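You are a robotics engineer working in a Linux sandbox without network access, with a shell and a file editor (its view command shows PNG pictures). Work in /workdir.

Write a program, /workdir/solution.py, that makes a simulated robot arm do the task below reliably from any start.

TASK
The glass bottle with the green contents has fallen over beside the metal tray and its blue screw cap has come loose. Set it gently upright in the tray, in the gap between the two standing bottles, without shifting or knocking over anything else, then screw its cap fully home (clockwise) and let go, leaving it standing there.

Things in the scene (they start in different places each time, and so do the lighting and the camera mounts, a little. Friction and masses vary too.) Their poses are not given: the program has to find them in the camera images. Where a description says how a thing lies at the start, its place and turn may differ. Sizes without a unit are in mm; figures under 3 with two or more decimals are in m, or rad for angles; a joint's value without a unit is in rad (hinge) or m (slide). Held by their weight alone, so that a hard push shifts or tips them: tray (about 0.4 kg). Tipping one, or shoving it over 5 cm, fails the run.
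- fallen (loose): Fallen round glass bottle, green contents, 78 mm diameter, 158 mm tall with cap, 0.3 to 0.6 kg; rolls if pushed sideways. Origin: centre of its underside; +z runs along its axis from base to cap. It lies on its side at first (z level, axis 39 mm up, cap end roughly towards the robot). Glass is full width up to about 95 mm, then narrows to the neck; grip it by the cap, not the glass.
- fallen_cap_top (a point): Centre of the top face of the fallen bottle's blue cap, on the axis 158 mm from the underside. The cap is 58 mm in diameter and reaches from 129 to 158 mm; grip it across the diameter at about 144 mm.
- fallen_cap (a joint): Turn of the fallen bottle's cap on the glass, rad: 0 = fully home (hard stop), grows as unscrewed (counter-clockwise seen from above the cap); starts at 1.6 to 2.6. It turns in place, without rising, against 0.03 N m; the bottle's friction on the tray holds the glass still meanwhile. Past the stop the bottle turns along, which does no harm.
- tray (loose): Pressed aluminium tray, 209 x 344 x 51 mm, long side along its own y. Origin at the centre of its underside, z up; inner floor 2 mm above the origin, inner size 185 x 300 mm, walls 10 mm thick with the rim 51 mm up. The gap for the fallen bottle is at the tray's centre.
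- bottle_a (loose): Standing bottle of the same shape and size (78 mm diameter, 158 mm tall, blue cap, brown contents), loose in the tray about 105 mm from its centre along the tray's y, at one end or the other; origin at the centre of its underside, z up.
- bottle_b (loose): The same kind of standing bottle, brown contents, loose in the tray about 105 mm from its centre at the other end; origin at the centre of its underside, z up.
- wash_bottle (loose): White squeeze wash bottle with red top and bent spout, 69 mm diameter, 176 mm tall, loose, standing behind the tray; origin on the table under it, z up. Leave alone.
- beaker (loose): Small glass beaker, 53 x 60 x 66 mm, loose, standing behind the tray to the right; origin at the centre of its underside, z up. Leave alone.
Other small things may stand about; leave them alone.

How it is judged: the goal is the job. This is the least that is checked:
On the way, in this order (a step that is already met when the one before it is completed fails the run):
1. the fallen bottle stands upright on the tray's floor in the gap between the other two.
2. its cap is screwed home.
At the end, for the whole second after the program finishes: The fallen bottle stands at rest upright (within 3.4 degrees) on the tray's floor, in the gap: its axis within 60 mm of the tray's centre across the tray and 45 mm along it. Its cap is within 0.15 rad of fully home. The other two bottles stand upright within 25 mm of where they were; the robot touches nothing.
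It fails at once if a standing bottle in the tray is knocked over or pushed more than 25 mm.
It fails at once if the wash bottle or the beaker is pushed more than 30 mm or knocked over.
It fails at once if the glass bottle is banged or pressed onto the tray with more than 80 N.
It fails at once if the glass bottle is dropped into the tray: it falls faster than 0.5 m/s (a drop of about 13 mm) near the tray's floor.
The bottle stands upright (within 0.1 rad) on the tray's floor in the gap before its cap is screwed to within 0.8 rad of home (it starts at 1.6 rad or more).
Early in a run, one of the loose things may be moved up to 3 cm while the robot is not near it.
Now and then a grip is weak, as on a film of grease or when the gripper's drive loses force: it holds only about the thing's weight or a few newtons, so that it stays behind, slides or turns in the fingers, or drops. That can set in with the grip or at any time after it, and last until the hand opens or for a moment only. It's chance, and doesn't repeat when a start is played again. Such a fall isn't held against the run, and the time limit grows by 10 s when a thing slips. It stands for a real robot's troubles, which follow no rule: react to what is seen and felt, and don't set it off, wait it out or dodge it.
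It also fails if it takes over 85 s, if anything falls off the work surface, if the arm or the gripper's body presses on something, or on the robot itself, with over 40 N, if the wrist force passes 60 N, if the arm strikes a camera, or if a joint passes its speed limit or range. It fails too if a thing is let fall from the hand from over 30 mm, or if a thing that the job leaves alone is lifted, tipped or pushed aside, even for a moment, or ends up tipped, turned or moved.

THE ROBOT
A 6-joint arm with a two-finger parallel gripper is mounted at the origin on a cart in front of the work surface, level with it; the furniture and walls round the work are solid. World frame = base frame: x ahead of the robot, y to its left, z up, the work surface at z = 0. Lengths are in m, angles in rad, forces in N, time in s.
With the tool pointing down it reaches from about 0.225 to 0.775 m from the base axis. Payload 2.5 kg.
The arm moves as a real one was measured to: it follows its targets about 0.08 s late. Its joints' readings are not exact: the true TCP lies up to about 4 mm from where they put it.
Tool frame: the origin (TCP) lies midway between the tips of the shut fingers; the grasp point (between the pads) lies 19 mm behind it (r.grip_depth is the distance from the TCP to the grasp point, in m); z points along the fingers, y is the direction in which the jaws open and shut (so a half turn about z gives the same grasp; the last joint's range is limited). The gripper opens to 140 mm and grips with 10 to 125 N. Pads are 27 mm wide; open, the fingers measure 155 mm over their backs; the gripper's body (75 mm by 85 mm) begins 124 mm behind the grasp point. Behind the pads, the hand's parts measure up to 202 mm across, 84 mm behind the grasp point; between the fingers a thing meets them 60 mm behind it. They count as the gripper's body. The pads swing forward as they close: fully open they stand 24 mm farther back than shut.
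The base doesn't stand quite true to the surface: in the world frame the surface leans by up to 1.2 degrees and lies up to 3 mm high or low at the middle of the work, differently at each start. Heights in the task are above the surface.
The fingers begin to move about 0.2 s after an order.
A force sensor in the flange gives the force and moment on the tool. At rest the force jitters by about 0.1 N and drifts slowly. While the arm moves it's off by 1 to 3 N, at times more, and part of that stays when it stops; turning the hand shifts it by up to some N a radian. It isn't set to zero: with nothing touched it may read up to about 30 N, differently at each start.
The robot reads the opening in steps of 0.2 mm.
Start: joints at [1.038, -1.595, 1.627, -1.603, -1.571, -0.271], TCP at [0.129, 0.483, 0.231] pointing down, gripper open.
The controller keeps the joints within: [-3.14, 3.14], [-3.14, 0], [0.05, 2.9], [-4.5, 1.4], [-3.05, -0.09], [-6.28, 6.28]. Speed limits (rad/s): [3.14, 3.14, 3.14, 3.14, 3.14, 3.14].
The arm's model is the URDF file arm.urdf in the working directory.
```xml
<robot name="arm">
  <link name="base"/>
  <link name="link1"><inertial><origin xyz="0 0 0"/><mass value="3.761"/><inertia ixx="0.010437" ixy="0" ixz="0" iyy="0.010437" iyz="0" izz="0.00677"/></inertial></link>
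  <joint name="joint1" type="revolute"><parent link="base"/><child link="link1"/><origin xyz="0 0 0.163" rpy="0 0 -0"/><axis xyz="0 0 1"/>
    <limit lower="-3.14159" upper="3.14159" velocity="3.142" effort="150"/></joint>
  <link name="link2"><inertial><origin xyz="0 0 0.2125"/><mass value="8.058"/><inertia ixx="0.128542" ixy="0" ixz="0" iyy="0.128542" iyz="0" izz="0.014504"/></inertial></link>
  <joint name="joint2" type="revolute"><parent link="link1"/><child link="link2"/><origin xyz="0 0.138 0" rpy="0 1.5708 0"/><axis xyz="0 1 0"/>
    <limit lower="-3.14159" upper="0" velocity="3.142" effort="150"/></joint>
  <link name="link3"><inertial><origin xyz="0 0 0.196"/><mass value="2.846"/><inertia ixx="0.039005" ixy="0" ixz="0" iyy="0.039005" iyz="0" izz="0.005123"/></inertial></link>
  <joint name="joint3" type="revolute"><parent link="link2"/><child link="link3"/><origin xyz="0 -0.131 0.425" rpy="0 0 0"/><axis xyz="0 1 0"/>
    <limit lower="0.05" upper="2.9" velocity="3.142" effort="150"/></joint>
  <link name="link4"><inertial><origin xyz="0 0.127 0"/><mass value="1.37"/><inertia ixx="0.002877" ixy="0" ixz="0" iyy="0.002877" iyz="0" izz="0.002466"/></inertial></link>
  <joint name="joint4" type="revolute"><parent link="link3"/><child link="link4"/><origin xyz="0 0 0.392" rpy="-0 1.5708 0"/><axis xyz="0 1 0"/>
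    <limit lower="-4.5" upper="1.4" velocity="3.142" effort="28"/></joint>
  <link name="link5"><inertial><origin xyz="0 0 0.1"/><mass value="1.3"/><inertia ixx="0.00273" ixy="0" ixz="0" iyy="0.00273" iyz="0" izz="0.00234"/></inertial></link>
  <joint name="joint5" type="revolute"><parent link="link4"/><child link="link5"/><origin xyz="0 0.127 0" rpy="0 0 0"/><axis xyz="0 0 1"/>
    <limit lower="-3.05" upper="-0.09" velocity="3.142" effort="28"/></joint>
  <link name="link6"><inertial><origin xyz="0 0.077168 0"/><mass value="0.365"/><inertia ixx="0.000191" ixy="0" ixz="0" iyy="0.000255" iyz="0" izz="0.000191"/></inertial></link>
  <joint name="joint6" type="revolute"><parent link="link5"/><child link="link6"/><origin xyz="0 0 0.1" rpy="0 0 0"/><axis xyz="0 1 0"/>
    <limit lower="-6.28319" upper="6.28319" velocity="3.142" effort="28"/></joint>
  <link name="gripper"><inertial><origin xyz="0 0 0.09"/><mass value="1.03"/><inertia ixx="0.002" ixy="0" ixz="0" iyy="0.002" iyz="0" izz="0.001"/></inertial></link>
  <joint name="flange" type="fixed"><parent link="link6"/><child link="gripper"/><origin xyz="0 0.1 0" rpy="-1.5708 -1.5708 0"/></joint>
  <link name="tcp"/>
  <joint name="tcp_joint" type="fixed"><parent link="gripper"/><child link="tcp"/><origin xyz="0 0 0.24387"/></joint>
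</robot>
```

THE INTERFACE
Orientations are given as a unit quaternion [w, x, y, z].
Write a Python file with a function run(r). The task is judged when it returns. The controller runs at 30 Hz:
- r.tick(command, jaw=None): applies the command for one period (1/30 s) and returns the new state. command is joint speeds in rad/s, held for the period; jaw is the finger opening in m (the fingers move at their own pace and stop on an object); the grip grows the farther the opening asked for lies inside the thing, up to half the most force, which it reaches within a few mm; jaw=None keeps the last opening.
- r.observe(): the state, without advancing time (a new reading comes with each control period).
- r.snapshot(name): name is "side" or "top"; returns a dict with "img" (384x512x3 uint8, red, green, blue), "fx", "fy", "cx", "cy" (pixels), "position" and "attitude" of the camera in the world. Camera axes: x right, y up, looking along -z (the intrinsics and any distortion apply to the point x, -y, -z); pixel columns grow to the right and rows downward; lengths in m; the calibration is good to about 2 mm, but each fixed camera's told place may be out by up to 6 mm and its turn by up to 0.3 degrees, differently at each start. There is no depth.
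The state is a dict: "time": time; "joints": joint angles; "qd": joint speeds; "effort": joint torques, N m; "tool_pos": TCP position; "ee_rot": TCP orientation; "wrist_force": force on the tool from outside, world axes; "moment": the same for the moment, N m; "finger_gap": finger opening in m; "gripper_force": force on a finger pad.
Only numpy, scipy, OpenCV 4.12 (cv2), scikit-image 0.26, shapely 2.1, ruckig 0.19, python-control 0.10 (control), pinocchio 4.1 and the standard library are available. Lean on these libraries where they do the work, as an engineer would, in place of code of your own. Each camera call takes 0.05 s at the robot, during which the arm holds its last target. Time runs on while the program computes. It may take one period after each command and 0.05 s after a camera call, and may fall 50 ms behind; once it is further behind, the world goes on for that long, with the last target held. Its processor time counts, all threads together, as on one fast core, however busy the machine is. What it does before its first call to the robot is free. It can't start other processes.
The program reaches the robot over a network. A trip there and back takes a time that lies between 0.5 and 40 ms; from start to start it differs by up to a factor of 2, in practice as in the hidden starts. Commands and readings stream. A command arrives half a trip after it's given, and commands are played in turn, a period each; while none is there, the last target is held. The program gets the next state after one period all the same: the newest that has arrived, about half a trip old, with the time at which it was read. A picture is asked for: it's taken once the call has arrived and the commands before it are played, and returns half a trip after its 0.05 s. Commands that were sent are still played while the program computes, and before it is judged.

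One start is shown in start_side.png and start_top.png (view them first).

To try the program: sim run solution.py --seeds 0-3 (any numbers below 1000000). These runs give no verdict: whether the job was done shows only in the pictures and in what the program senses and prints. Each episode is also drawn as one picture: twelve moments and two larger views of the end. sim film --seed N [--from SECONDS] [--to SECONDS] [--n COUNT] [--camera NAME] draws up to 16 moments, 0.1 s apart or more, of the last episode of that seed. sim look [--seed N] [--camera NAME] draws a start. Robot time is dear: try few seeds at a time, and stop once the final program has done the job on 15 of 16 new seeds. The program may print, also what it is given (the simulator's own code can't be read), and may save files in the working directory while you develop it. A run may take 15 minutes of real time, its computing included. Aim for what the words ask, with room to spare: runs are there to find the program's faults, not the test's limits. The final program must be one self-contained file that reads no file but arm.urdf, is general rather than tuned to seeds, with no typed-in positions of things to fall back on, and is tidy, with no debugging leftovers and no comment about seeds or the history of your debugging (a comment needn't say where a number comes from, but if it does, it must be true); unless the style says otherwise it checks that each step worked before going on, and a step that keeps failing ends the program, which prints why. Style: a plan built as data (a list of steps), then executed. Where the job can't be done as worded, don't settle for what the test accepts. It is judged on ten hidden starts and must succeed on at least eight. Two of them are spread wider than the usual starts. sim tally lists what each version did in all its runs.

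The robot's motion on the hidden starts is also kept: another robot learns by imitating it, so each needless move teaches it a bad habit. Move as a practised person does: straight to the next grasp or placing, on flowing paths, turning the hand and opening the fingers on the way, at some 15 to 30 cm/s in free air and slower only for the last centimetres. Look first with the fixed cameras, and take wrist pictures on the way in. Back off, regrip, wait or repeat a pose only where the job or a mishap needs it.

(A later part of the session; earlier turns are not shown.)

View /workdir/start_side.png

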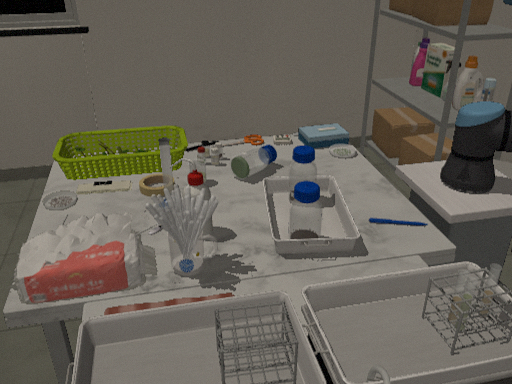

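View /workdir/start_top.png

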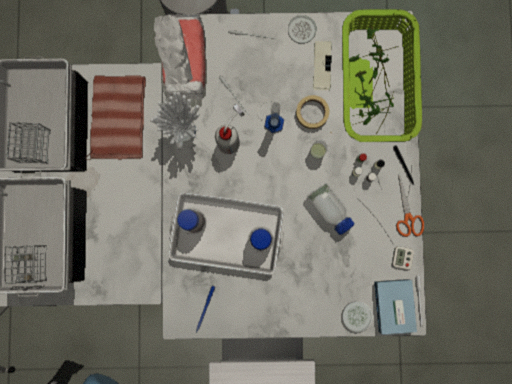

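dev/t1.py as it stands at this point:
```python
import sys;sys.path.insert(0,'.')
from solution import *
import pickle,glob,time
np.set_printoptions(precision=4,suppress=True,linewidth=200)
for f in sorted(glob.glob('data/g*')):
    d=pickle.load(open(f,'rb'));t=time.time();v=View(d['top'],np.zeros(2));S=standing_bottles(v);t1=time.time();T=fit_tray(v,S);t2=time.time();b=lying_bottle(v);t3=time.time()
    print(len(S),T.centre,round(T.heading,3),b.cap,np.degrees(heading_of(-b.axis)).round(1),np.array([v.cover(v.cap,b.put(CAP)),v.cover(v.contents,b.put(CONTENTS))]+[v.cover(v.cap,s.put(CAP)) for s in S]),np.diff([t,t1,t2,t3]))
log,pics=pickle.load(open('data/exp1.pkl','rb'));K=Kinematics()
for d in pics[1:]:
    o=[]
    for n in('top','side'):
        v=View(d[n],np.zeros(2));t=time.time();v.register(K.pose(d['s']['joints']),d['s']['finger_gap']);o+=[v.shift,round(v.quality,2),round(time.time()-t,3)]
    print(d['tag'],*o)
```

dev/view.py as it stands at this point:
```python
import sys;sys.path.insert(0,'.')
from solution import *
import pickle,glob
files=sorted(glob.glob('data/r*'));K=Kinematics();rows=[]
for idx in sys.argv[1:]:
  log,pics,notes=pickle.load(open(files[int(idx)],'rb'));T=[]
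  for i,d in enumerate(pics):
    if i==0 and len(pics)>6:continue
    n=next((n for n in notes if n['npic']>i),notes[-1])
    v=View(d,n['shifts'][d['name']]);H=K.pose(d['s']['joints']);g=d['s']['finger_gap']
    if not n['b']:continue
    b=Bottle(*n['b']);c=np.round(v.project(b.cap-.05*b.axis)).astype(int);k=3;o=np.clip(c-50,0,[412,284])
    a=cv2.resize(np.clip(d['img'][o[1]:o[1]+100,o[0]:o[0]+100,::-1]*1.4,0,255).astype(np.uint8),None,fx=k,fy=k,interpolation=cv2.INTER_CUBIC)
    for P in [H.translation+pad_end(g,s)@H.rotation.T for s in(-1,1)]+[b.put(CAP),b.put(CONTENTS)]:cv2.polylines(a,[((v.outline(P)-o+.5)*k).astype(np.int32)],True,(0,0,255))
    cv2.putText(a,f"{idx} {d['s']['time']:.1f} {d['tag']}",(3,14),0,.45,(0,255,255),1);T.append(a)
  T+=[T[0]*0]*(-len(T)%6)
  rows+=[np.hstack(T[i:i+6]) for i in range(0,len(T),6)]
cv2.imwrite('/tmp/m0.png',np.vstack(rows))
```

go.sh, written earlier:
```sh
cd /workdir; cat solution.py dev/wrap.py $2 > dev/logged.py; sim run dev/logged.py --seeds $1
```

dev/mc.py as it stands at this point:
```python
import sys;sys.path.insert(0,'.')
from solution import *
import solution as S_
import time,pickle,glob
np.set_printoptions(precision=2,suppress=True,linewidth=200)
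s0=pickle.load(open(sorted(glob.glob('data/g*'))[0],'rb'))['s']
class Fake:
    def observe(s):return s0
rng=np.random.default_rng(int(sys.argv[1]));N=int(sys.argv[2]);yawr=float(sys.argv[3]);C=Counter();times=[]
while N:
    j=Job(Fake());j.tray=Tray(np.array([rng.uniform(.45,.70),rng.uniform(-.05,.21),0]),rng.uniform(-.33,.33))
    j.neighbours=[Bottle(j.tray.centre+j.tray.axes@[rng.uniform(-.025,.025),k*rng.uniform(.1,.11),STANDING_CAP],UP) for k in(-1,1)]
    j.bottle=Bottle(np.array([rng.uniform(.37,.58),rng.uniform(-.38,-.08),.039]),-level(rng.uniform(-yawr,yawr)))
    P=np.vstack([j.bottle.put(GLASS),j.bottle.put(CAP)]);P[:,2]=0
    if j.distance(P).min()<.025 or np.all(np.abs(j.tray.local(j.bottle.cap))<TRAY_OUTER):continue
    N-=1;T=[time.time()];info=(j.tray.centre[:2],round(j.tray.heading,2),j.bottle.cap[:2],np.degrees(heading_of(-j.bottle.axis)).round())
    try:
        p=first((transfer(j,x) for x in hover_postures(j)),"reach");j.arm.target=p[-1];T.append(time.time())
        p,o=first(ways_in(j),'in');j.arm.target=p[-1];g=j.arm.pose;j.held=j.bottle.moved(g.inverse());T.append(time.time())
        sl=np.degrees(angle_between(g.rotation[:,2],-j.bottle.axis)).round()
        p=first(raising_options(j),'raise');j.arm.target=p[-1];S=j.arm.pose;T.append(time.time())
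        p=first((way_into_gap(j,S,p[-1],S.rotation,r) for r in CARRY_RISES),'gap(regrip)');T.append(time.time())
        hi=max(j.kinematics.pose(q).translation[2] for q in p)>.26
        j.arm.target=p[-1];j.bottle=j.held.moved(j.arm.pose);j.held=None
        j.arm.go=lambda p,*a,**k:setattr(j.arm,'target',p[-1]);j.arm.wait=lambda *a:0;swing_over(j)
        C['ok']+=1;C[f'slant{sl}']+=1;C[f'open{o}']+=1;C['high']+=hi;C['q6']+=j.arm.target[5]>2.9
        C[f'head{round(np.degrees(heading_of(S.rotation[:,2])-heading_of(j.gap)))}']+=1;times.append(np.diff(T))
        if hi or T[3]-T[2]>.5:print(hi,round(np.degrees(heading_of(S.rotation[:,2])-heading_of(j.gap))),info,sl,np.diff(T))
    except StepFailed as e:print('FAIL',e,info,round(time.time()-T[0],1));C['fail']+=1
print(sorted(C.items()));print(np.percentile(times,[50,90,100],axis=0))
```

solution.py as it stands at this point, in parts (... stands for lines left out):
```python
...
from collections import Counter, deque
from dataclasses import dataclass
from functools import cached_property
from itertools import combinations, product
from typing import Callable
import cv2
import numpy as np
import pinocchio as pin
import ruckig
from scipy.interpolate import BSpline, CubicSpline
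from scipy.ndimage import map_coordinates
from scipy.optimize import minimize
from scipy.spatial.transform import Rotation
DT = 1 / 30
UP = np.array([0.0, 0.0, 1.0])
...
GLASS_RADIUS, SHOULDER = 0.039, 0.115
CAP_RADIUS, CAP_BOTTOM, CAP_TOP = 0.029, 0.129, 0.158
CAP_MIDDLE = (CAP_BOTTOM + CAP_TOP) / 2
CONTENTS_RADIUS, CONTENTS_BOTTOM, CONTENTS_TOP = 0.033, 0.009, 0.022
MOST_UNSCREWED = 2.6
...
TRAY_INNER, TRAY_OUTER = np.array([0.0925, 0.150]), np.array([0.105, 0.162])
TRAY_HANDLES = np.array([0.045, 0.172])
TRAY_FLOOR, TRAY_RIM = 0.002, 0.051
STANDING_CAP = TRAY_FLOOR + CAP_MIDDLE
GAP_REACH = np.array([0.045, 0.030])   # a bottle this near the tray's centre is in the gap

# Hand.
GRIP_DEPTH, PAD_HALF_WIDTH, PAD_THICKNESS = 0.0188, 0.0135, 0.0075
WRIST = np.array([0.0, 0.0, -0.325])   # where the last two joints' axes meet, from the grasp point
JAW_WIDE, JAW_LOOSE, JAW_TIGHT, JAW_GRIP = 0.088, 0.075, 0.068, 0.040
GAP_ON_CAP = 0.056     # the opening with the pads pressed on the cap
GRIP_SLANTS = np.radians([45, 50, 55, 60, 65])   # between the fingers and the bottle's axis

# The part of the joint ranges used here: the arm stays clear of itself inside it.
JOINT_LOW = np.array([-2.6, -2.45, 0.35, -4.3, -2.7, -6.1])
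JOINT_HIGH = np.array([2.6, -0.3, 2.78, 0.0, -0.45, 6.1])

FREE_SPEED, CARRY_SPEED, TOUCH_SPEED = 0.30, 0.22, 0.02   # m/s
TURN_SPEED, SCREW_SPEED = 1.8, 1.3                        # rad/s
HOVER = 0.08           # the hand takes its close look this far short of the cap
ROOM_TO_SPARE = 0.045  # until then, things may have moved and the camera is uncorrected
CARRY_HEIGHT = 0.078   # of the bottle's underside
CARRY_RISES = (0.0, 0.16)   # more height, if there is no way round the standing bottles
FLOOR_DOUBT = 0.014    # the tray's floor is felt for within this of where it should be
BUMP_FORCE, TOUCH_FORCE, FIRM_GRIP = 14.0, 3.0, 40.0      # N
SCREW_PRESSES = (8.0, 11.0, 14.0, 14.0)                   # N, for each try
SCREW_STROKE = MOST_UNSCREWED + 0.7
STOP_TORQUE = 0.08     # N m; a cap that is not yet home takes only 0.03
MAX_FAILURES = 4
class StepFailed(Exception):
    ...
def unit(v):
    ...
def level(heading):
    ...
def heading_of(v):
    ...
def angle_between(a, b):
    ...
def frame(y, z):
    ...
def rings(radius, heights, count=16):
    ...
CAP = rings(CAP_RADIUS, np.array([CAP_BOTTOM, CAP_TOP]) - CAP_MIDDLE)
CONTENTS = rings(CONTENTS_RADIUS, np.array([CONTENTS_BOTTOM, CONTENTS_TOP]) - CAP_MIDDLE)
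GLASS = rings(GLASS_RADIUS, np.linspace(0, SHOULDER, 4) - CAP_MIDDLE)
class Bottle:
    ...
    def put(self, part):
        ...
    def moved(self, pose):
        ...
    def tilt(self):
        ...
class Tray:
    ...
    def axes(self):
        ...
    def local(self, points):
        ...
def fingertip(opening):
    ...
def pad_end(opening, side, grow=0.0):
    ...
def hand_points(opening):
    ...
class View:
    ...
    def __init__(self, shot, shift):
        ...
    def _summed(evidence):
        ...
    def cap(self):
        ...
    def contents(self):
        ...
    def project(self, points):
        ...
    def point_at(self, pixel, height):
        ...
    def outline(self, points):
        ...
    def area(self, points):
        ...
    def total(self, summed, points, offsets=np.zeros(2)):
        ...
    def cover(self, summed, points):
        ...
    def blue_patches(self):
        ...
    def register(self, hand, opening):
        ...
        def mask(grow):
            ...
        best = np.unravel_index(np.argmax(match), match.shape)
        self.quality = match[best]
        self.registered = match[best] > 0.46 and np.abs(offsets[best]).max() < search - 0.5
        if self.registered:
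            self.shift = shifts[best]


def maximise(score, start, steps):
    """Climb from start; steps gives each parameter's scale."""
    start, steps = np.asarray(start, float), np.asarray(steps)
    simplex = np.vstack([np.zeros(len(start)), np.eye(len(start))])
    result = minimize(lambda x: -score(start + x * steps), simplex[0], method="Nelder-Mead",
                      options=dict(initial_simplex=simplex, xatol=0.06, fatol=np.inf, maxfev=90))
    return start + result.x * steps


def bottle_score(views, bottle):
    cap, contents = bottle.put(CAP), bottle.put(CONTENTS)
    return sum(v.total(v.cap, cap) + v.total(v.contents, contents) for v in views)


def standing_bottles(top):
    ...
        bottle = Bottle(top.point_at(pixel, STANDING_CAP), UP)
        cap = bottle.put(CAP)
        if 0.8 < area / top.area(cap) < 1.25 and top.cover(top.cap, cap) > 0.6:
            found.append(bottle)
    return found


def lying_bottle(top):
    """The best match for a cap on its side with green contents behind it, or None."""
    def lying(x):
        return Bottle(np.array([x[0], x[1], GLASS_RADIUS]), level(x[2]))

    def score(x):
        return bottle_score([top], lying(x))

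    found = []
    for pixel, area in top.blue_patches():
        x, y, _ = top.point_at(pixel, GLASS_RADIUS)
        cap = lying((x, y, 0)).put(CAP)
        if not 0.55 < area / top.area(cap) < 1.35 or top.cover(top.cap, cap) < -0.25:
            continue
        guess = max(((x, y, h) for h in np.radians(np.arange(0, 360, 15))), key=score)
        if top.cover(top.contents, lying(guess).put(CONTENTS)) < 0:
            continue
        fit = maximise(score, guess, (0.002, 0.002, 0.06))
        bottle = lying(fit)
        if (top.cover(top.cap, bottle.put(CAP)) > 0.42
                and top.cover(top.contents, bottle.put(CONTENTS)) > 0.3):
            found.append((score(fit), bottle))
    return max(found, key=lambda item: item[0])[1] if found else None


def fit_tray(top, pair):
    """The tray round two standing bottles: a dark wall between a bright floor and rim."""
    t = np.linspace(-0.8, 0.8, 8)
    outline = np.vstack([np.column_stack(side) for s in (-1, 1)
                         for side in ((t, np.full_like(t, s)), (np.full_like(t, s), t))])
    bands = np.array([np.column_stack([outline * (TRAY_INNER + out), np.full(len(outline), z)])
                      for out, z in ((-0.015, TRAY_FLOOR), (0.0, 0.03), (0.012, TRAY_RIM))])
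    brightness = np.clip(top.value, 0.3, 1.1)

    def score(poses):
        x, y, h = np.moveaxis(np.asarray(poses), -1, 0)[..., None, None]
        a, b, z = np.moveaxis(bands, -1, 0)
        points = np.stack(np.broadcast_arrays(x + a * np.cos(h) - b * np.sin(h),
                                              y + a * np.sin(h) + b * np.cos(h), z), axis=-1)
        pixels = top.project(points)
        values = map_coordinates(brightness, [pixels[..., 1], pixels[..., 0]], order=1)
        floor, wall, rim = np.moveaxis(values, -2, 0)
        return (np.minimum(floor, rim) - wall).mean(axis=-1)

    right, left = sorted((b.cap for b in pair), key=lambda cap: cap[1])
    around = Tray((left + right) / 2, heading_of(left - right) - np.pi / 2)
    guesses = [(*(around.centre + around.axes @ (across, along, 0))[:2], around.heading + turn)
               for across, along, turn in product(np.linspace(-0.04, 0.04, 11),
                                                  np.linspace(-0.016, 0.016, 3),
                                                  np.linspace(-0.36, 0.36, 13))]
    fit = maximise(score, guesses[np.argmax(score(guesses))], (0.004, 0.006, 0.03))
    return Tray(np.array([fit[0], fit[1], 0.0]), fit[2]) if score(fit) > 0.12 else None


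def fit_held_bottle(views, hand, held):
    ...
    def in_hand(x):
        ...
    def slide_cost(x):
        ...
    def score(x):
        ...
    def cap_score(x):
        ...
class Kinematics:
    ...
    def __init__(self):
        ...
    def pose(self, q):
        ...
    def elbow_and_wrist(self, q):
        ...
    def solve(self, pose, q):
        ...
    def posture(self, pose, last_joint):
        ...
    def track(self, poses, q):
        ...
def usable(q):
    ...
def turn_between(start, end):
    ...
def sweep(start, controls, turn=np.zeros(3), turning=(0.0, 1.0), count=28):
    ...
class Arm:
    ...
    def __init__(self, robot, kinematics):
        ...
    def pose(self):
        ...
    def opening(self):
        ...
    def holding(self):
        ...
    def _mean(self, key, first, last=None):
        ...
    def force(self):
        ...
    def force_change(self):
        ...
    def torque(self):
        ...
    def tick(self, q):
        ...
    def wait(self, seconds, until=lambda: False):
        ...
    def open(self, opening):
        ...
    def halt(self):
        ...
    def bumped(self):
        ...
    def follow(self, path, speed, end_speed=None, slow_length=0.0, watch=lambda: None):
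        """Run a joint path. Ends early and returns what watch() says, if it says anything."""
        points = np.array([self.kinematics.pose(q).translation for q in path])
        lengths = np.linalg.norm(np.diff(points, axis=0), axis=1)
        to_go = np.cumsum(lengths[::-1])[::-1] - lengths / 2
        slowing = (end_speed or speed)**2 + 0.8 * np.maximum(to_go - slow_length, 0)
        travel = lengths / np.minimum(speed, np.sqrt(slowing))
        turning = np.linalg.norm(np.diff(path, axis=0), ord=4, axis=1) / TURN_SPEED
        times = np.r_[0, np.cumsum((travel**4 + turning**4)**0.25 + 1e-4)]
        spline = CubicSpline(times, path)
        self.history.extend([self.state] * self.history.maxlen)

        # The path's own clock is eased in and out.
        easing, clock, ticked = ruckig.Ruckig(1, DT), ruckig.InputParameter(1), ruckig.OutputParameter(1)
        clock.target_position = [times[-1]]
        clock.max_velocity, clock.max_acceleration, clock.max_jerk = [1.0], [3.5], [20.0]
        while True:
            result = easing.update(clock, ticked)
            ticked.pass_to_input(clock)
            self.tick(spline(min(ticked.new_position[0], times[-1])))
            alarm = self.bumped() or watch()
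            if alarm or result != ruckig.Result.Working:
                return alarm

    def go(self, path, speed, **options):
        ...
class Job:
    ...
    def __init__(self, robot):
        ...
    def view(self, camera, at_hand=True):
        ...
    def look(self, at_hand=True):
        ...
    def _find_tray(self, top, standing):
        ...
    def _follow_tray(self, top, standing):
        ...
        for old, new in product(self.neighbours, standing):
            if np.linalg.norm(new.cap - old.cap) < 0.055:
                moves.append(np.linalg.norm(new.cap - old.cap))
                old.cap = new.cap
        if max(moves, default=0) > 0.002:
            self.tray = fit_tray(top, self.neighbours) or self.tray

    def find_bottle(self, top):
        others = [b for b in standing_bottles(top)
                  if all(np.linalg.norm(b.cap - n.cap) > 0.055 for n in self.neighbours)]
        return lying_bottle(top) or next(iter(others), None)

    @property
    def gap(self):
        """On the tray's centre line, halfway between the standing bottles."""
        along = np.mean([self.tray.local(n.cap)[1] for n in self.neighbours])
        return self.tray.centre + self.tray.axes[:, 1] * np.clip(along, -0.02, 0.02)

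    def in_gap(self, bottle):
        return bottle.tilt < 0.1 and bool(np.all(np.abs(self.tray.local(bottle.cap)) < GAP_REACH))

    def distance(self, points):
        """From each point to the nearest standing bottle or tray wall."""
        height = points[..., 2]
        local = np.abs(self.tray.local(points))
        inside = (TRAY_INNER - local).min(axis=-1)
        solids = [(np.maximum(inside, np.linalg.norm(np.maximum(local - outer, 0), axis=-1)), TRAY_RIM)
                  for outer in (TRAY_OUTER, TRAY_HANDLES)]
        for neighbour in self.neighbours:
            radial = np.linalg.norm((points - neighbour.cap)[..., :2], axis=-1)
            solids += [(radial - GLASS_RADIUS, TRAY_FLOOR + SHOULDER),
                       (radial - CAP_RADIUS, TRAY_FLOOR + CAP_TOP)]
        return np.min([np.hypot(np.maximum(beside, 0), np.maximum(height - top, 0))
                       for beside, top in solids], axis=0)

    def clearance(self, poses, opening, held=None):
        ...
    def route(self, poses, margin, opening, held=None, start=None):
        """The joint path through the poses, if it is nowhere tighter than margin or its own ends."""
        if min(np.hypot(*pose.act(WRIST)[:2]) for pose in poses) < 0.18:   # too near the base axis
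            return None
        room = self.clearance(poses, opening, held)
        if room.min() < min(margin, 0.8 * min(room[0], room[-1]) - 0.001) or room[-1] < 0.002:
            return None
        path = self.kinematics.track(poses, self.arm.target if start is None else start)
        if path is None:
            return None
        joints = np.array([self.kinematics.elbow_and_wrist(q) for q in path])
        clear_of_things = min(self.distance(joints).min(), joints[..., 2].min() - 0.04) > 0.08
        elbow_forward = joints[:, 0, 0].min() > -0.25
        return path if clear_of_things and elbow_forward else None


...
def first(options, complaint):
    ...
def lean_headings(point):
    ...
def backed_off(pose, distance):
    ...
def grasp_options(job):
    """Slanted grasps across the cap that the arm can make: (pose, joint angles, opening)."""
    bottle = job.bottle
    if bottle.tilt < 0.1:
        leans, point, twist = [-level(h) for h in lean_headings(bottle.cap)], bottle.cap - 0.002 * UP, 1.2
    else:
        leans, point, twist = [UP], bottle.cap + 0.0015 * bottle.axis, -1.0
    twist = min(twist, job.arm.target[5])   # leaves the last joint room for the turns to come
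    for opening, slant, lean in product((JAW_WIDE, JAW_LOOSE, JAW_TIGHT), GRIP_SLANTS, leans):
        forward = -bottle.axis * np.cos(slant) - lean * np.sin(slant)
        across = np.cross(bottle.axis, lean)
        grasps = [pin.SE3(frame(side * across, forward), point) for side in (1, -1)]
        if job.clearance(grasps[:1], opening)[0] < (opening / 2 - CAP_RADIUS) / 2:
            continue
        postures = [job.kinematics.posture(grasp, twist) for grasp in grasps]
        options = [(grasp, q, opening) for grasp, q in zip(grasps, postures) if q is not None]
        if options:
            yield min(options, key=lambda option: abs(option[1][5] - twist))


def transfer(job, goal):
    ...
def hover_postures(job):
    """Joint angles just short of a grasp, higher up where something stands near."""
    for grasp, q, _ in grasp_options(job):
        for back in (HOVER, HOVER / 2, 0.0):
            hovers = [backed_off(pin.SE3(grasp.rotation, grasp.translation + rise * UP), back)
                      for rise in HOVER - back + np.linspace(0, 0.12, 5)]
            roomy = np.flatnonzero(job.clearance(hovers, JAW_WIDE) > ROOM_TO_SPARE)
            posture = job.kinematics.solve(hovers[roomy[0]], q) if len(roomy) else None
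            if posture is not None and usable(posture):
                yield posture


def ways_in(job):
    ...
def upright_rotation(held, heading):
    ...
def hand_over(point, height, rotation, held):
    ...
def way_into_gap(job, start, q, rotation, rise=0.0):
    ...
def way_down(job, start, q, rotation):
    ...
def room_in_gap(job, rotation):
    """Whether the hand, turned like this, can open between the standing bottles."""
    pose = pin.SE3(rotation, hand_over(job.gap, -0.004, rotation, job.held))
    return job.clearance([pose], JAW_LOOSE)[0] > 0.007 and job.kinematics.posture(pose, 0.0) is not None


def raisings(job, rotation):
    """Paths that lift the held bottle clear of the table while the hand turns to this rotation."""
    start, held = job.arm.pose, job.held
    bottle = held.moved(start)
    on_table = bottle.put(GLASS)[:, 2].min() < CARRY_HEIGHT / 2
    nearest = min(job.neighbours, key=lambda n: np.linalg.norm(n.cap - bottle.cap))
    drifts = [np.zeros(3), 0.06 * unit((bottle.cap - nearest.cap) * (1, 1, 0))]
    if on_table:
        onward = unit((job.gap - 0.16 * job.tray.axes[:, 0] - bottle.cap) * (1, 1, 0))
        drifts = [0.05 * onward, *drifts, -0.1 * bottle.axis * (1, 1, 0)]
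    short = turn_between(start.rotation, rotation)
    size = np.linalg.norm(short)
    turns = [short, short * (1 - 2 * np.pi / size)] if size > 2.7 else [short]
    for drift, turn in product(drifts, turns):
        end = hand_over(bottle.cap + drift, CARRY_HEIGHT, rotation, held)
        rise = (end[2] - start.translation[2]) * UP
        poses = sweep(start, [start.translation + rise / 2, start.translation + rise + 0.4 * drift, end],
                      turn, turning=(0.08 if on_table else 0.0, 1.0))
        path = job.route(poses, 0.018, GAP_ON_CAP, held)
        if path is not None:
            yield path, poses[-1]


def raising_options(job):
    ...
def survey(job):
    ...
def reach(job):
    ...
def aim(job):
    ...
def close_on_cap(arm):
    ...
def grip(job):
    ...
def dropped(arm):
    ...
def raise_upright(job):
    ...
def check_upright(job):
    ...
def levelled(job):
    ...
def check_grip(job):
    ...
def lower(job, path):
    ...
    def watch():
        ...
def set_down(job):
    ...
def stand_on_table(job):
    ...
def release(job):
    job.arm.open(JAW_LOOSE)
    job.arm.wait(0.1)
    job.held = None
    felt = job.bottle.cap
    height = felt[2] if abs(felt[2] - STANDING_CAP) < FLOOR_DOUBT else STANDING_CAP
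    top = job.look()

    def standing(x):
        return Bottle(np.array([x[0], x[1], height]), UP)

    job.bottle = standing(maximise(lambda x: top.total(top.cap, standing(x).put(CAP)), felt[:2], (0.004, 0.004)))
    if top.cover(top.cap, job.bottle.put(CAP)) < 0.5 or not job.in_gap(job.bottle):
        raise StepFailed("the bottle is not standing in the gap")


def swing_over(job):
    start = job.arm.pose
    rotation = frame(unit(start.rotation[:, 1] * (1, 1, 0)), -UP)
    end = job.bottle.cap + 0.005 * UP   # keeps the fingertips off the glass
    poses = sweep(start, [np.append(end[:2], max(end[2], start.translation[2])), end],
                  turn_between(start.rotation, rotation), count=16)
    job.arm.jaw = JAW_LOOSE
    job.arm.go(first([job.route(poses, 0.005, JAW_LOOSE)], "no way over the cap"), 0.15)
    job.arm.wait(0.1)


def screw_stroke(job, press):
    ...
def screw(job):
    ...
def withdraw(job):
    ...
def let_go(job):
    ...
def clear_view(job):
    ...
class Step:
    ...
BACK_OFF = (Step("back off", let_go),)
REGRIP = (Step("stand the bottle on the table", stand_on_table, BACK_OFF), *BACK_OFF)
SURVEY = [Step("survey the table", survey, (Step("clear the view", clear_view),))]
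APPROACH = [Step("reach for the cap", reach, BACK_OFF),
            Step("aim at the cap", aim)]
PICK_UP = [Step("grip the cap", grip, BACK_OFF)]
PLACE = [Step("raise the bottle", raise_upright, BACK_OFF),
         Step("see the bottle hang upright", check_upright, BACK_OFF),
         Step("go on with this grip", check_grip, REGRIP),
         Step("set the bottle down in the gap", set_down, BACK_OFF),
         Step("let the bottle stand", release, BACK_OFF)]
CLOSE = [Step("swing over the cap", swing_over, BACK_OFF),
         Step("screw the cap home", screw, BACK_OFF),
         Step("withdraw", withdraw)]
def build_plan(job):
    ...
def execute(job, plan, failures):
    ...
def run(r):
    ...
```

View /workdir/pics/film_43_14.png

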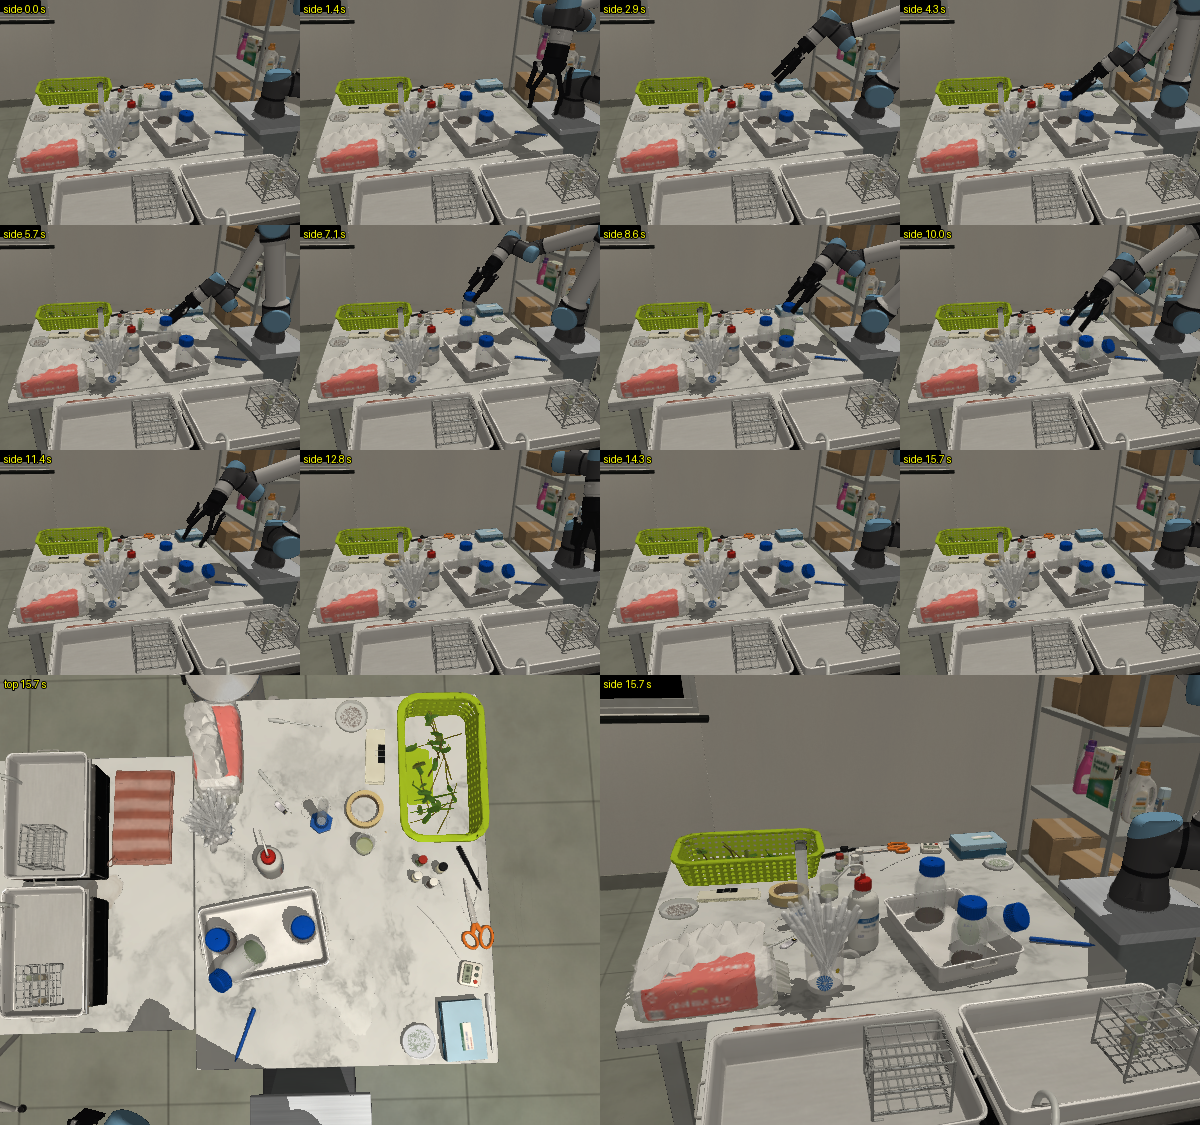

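```bash
cd /workdir; python - <<'E'
s=open('solution.py').read()
def rep(a,b):
    global s
    assert a in s,a
    s=s.replace(a,b)
def between(a,b,new):
    global s
    i=s.index(a);j=s.index(b,i);s=s[:i]+new+s[j:]
between("def lying_bottle","def fit_tray",'''def fallen_bottle(top, pitches=(0.0,)):
    """The best match for a cap with green contents behind it, or None.

    The base rests on the surface; with pitches to try, the cap end may be propped up.
    """
    def placed(u, v, heading, pitch):
        height = GLASS_RADIUS * np.cos(pitch) + CAP_MIDDLE * np.sin(pitch)
        return Bottle(top.point_at(np.array([u, v]), height), level(heading) * np.cos(pitch) + UP * np.sin(pitch))

    def score(x):
        return bottle_score([top], placed(*x))

    found = []
    for pixel, area in top.blue_patches():
        cap = placed(*pixel, 0.0, np.mean(pitches)).put(CAP)
        if not 0.55 < area / top.area(cap) < 1.35 or top.cover(top.cap, cap) < -0.25:
            continue
        guess = max(((*pixel, h, p) for h in np.radians(np.arange(0, 360, 15)) for p in pitches), key=score)
        if top.cover(top.contents, placed(*guess).put(CONTENTS)) < 0:
            continue
        fit = maximise(score, guess, (0.7, 0.7, 0.06, 0.08 if any(pitches) else 0.0))
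        bottle = placed(*fit)
        if top.cover(top.cap, bottle.put(CAP)) > 0.42 and top.cover(top.contents, bottle.put(CONTENTS)) > 0.3:
            found.append((score(fit), bottle))
    return max(found, key=lambda item: item[0])[1] if found else None


''')
between("def maximise","def bottle_score",'''def maximise(score, start, steps):
    """Climb from start; steps gives each parameter's scale, and a zero holds it fixed."""
    start, moves = np.asarray(start, float), np.diag(steps)[np.nonzero(steps)]
    simplex = np.vstack([np.zeros(len(moves)), np.eye(len(moves))])
    result = minimize(lambda x: -score(start + x @ moves), simplex[0], method="Nelder-Mead",
                      options=dict(initial_simplex=simplex, xatol=0.06, fatol=np.inf, maxfev=90))
    return start + result.x @ moves


''')
between("    def find_bottle","    @property\n    def gap",'''    def find_bottle(self, top):
        """Lying on the table or, after a mishap, standing or propped on the tray's rim."""
        bottle = fallen_bottle(top)
        if bottle and self.distance(bottle.put(GLASS)).min() > 0:
            return bottle
        others = [b for b in standing_bottles(top)
                  if all(np.linalg.norm(b.cap - n.cap) > 0.055 for n in self.neighbours)]
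        propped = fallen_bottle(top, pitches=(0.2, 0.5, 0.8))
        if propped and 0.15 < np.pi / 2 - propped.tilt < 1.1:
            return propped
        return bottle or next(iter(others), None)

''')
between("    if bottle.tilt < 0.1:\n        leans","        if job.clearance(grasps",'''    if bottle.tilt < 0.1:
        headings, point, twist = lean_headings(bottle.cap), bottle.cap - 0.002 * UP, 1.2
    else:
        headings, point, twist = [heading_of(-bottle.axis)], bottle.cap + 0.0015 * bottle.axis, -1.0
    twist = min(twist, job.arm.target[5])   # leaves the last joint room for the turns to come
    for opening, slant, heading in product((JAW_WIDE, JAW_LOOSE, JAW_TIGHT), GRIP_SLANTS, headings):
        forward = level(heading) * np.cos(slant) - UP * np.sin(slant)
        grasps = [pin.SE3(frame(side * level(heading + np.pi / 2), forward), point) for side in (1, -1)]
''')
rep("# between the fingers and the bottle's axis","# of the fingers, below the horizontal")
between("    def distance(self","    def route",'''    def distances(self, points):
        """From each point to the tray's walls and to each standing bottle (last axis)."""
        def to_solid(beside, top):
            return np.hypot(np.maximum(beside, 0), np.maximum(points[..., 2] - top, 0))

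        local = np.abs(self.tray.local(points))
        outside = np.min([np.linalg.norm(np.maximum(local - outer, 0), axis=-1)
                          for outer in (TRAY_OUTER, TRAY_HANDLES)], axis=0)
        result = [to_solid(np.maximum(outside, (TRAY_INNER - local).min(axis=-1)), TRAY_RIM)]
        for neighbour in self.neighbours:
            radial = np.linalg.norm((points - neighbour.cap)[..., :2], axis=-1)
            result.append(np.minimum(to_solid(radial - GLASS_RADIUS, TRAY_FLOOR + SHOULDER),
                                     to_solid(radial - CAP_RADIUS, TRAY_FLOOR + CAP_TOP)))
        return np.stack(result, axis=-1)

    def clearance(self, poses, opening, held=None):
        """The room round the hand and what it holds: a row for each pose, a column for each obstacle."""
        hand = hand_points(opening)
        body = np.vstack([hand, held.put(GLASS)]) if held else hand
        points = np.array([pose.translation + body @ pose.rotation.T for pose in poses])
        over_table = points[:, :len(hand), 2].min(axis=1)
        return np.column_stack([self.distances(points).min(axis=1), over_table])

''')
rep('''        if room.min() < min(margin, 0.8 * min(room[0], room[-1]) - 0.001) or room[-1] < 0.002:''','''        wanted = np.minimum(margin, 0.7 * np.minimum(room[0], room[-1]) - 0.001)
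        if np.any(room < wanted) or room[-1].min() < 0.002:''')
rep("self.distance(joints)","self.distances(joints)")
rep("self.distance(bottle.put","self.distances(bottle.put")
rep("job.clearance(grasps[:1], opening)[0]","job.clearance(grasps[:1], opening).min()")
rep("job.clearance(hovers, JAW_WIDE) >","job.clearance(hovers, JAW_WIDE).min(axis=1) >")
rep("job.clearance([pose], JAW_LOOSE)[0]","job.clearance([pose], JAW_LOOSE).min()")
rep('''    short = turn_between(start.rotation, rotation)
    size''','''    hemmed_in = job.distances(bottle.put(GLASS)).min() < 0.01
    turn_from = 0.35 if hemmed_in else 0.08 if on_table else 0.0
    short = turn_between(start.rotation, rotation)
    size''')
rep("turning=(0.08 if on_table else 0.0, 1.0)","turning=(turn_from, 1.0)")
between("    top = job.look()\n\n    def standing","def swing_over",'''
    def standing(x):
        return Bottle(np.array([x[0], x[1], height]), UP)

    if angle_between(job.arm.pose.rotation[:, 2], -UP) > 0.5:
        view = job.look()
        place = maximise(lambda x: view.total(view.cap, standing(x).put(CAP)), felt[:2], (0.004, 0.004))
    else:   # a steep hand hides the cap from the top camera
        view, place = job.view("side"), felt
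    job.bottle = standing(place)
    if view.cover(view.cap, job.bottle.put(CAP)) < 0.2 or not job.in_gap(job.bottle):
        raise StepFailed("the bottle is not standing in the gap")


''')
rep("        self.history.extend([self.state] * self.history.maxlen)\n","")
rep('''        while True:
            result = easing.update(clock, ticked)
            ticked.pass_to_input(clock)
            self.tick(spline(min(ticked.new_position[0], times[-1])))
''','''        while True:
            result = easing.update(clock, ticked)
            ticked.pass_to_input(clock)
            self.tick(spline(min(ticked.new_position[0], times[-1])))
            if ticked.time < 0.25:   # a load that lets off as the motion starts is no bump
                self.history.extend([self.state] * self.history.maxlen)
''')
open('solution.py','w').write(s)
E
sed -i 's/j.distance(P)/j.distances(P)/' dev/mc.py; sed -i 's/lying_bottle/fallen_bottle/' dev/t1.py
OMP_NUM_THREADS=1 python dev/t1.py | head -20 | cut -c1-110; OMP_NUM_THREADS=1 python dev/mc.py 0 300 1.05 | grep -v ^False
F='grep -v drawn\|printed\|go.on\|reach.for'
t(){ (cat dev/h_common.py; echo "HOOK=mkhook($2)") > dev/h1.py; echo "== $2"; bash dev/go.sh $1 dev/h1.py | $F | cut -c1-130; }
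t 14 "'set the',1.1,0.5,.0590"; t 12 "'raise',0.15,0.45,.0574";  python dev/view.py -2 -1
```

View /tmp/m0.png

```text
2 [0.5244 0.0842 0.    ] -0.219 [ 0.4654 -0.2458  0.039 ] 12.5 [0.7618 0.8587 0.9073 0.9416] [0.027  0.0294 0.
2 [0.6166 0.0683 0.    ] 0.191 [ 0.5169 -0.1728  0.039 ] -15.1 [0.8434 0.8703 0.9021 0.8927] [0.0109 0.0257 0.
2 [0.565  0.0252 0.    ] 0.037 [ 0.5299 -0.2284  0.039 ] -37.6 [0.7839 0.6689 0.9125 0.9021] [0.0111 0.0322 0.
2 [0.5704 0.0403 0.    ] -0.186 [ 0.4143 -0.265   0.039 ] 22.0 [0.667  0.7792 0.8941 0.9119] [0.016  0.0341 0.
2 [0.6443 0.0686 0.    ] -0.097 [ 0.5014 -0.215   0.039 ] -27.6 [0.7682 0.6825 0.8724 0.8841] [0.0097 0.0335 0
2 [0.5536 0.1136 0.    ] -0.177 [ 0.4206 -0.2495  0.039 ] 30.4 [0.7442 0.8017 0.9057 0.9294] [0.0174 0.0368 0.
2 [0.6563 0.0557 0.    ] -0.038 [ 0.5087 -0.152   0.039 ] -38.3 [0.6599 0.7736 0.8116 0.8298] [0.0129 0.0343 0
2 [0.6472 0.0584 0.    ] -0.106 [ 0.4659 -0.3023  0.039 ] 8.3 [0.804  0.7589 0.8944 0.8984] [0.01   0.0368 0.0
2 [0.5708 0.186  0.    ] 0.121 [ 0.4963 -0.1078  0.039 ] -30.6 [0.7448 0.6894 0.8997 0.8624] [0.0198 0.0474 0.
2 [ 0.64   -0.0133  0.    ] 0.121 [ 0.4044 -0.208   0.039 ] -19.5 [0.8923 0.8425 0.8875 0.8876] [0.0099 0.0268
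2 [0.555  0.1178 0.    ] -0.149 [ 0.4202 -0.2514  0.039 ] -48.9 [0.6791 0.8179 0.8168 0.8734] [0.0091 0.0332 0
2 [0.5298 0.1005 0.    ] -0.149 [ 0.5393 -0.2205  0.039 ] 3.4 [0.8222 0.7872 0.9014 0.9279] [0.0134 0.031  0.0
2 [0.4846 0.0623 0.    ] -0.206 [ 0.4225 -0.2573  0.039 ] -15.2 [0.8442 0.8239 0.9071 0.9175] [0.0143 0.0396 0
2 [0.5842 0.137  0.    ] -0.109 [ 0.4714 -0.1922  0.039 ] 1.6 [0.6972 0.7729 0.8775 0.7966] [0.0084 0.0361 0.0
2 [0.5631 0.1177 0.    ] 0.167 [ 0.5441 -0.1375  0.039 ] -17.2 [0.7677 0.7927 0.9123 0.8983] [0.0081 0.0282 0.
2 [ 0.5946 -0.0251  0.    ] -0.054 [ 0.491 -0.356  0.039] 3.2 [0.869  0.7662 0.904  0.8987] [0.0127 0.0304 0.0
2 [0.5958 0.1009 0.    ] -0.191 [ 0.4846 -0.1683  0.039 ] -24.3 [0.6003 0.6719 0.7928 0.8529] [0.0128 0.0362 0
2 [0.5348 0.1065 0.    ] -0.063 [ 0.5237 -0.2536  0.039 ] 3.9 [0.6565 0.657  0.8741 0.8039] [0.0123 0.0385 0.0
2 [0.4875 0.0227 0.    ] -0.183 [ 0.5103 -0.292   0.039 ] 19.6 [0.8021 0.7992 0.9027 0.911 ] [0.0081 0.0351 0.
2 [0.5404 0.0622 0.    ] -0.195 [ 0.5006 -0.2835  0.039 ] -33.2 [0.7673 0.6823 0.8193 0.8973] [0.0151 0.0334 0
FAIL gap(regrip) (array([ 0.48, -0.04]), 0.09, array([ 0.55, -0.26]), np.float64(-37.0)) 0.3
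[('fail', 1), ('head-50', 1), ('head10', 69), ('head25', 130), ('head40', 72), ('head55', 27), ('high', np.int64(0)), ('ok', 299), ('open0.075', 1), ('open0.088', 298), ('q6', np.int64(0)), ('slant45.0', 269), ('slant50.0', 14), ('slant55.0', 12), ('slant60.0', 4)]
[[0.03 0.01 0.04 0.03]
 [0.04 0.01 0.23 0.04]
 [0.09 0.02 0.85 0.06]]
== 'set the',1.1,0.5,.0590
seed 14: ran (16.39 s, 0.13 s of it while the program computed)
  peaks (forces smoothed over 0.04 s; joint_speed as a share of its limit): {'wrist_N': 4.93, 'joint_speed': 0.56}
      0.0 survey the table   [ 0.5441 -0.1375  0.039 ] 90.0 None gap 139.9 [0. 0.] [0. 0.]
      3.8 aim at the cap     [ 0.5502 -0.1398  0.039 ] 90.0 None gap 88.0 [-1.4  1.6] [0. 0.]
      5.5 grip the cap       [ 0.5502 -0.1398  0.039 ] 90.0 [1.0607 0.     1.0607] gap 55.2 [-1.4  1.6] [0. 0.]
      7.6 raise the bottle   [ 0.524  -0.0972  0.2215] 0.0 [1.0607 0.     1.0607] gap 55.1 [-1.4  1.6] [0. 0.]
      7.6 see the bottle han [ 0.526  -0.0964  0.2269] 1.2 [-4.2907  0.     -1.2263] gap 55.1 [-1.2  1. ] [-2.4  0.2]
    HOOK at 8.7333
      9.6 set the bottle dow [0.5675 0.116  0.1707] 0.0 [-4.2907  0.     -1.2263] gap 40.6 [-1.2  1. ] [-2.4  0.2]
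    9.6 s: could not set the bottle down in the gap: the bottle slipped out of the fingers
     11.4 survey the table   [0.67   0.1805 0.039 ] 90.0 None gap 75.0 [-1.2  1. ] [-2.4  0.2]
     12.5 survey the table   [0.6695 0.1806 0.039 ] 90.0 None gap 75.0 [-1.2  1. ] [-2.4  0.2]
     13.7 survey the table   [0.6696 0.1808 0.039 ] 90.0 None gap 75.0 [-1.2  1. ] [-2.4  0.2]
     14.9 survey the table   [0.6692 0.1811 0.039 ] 90.0 None gap 75.0 [-1.2  1. ] [-2.4  0.2]
    data/r1799223247310027371.pkl
1 run
== 'raise',0.15,0.45,.0574
seed 12: ran (19.34 s)
  peaks (forces smoothed over 0.04 s; joint_speed as a share of its limit): {'wrist_N': 12.36, 'joint_speed': 0.57}
      0.0 survey the table   [ 0.5393 -0.2205  0.039 ] 90.0 None gap 139.9 [0. 0.] [0. 0.]
      4.0 aim at the cap     [ 0.5302 -0.2112  0.039 ] 90.0 None gap 88.0 [-0.4  1.2] [0. 0.]
      5.6 grip the cap       [ 0.5302 -0.2112  0.039 ] 90.0 [1.0607 0.     1.0607] gap 55.2 [-0.4  1.2] [0. 0.]
    HOOK at 5.7167
      7.9 raise the bottle   [ 0.5092 -0.1658  0.2215] 0.0 [1.0607 0.     1.0607] gap 54.8 [-0.4  1.2] [0. 0.]
      7.9 see the bottle han [ 0.519  -0.1621  0.2243] 32.9 [-8.2827  0.      6.5008] gap 54.8 [-0.4  0.8] [-1.2 -0.8]
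    7.9 s: could not see the bottle hang upright: the bottle turned in the fingers
      9.0 raise the bottle   [ 0.519  -0.1621  0.2215] 0.0 [-8.2827  0.      6.5008] gap 54.8 [-0.4  0.8] [-1.2 -0.8]
      9.0 see the bottle han [ 0.5182 -0.1626  0.2222] 2.2 [-7.5318  0.      5.6601] gap 54.8 [-0.4  0.8] [-1.4 -0.6]
     12.3 set the bottle dow [0.5332 0.0997 0.1444] 0.1 [-7.5318  0.      5.6601] gap 54.8 [-0.4  0.8] [-1.4 -0.6]
     12.7 let the bottle sta [0.5332 0.0997 0.1444] 0.0 None gap 75.0 [-0.4  0.8] [-1.8 -1.2]
     13.5 swing over the cap [0.5332 0.0997 0.1444] 0.0 None gap 75.0 [-0.4  0.8] [-1.8 -1.2]
    DBG turned 3.3 sunk 0.0010677315588771008 drop 0.18840698538685646
     17.0 screw the cap home [0.5332 0.0997 0.1444] 0.0 None gap 75.0 [-0.4  0.8] [-1.8 -1.2]
     17.9 withdraw           [0.5332 0.0997 0.1444] 0.0 None gap 75.0 [-0.4  0.8] [-1.4 -1.4]
    17.9 s: the bottle stands in the gap with its cap home
    data/r1799223299071240998.pkl
1 run
```

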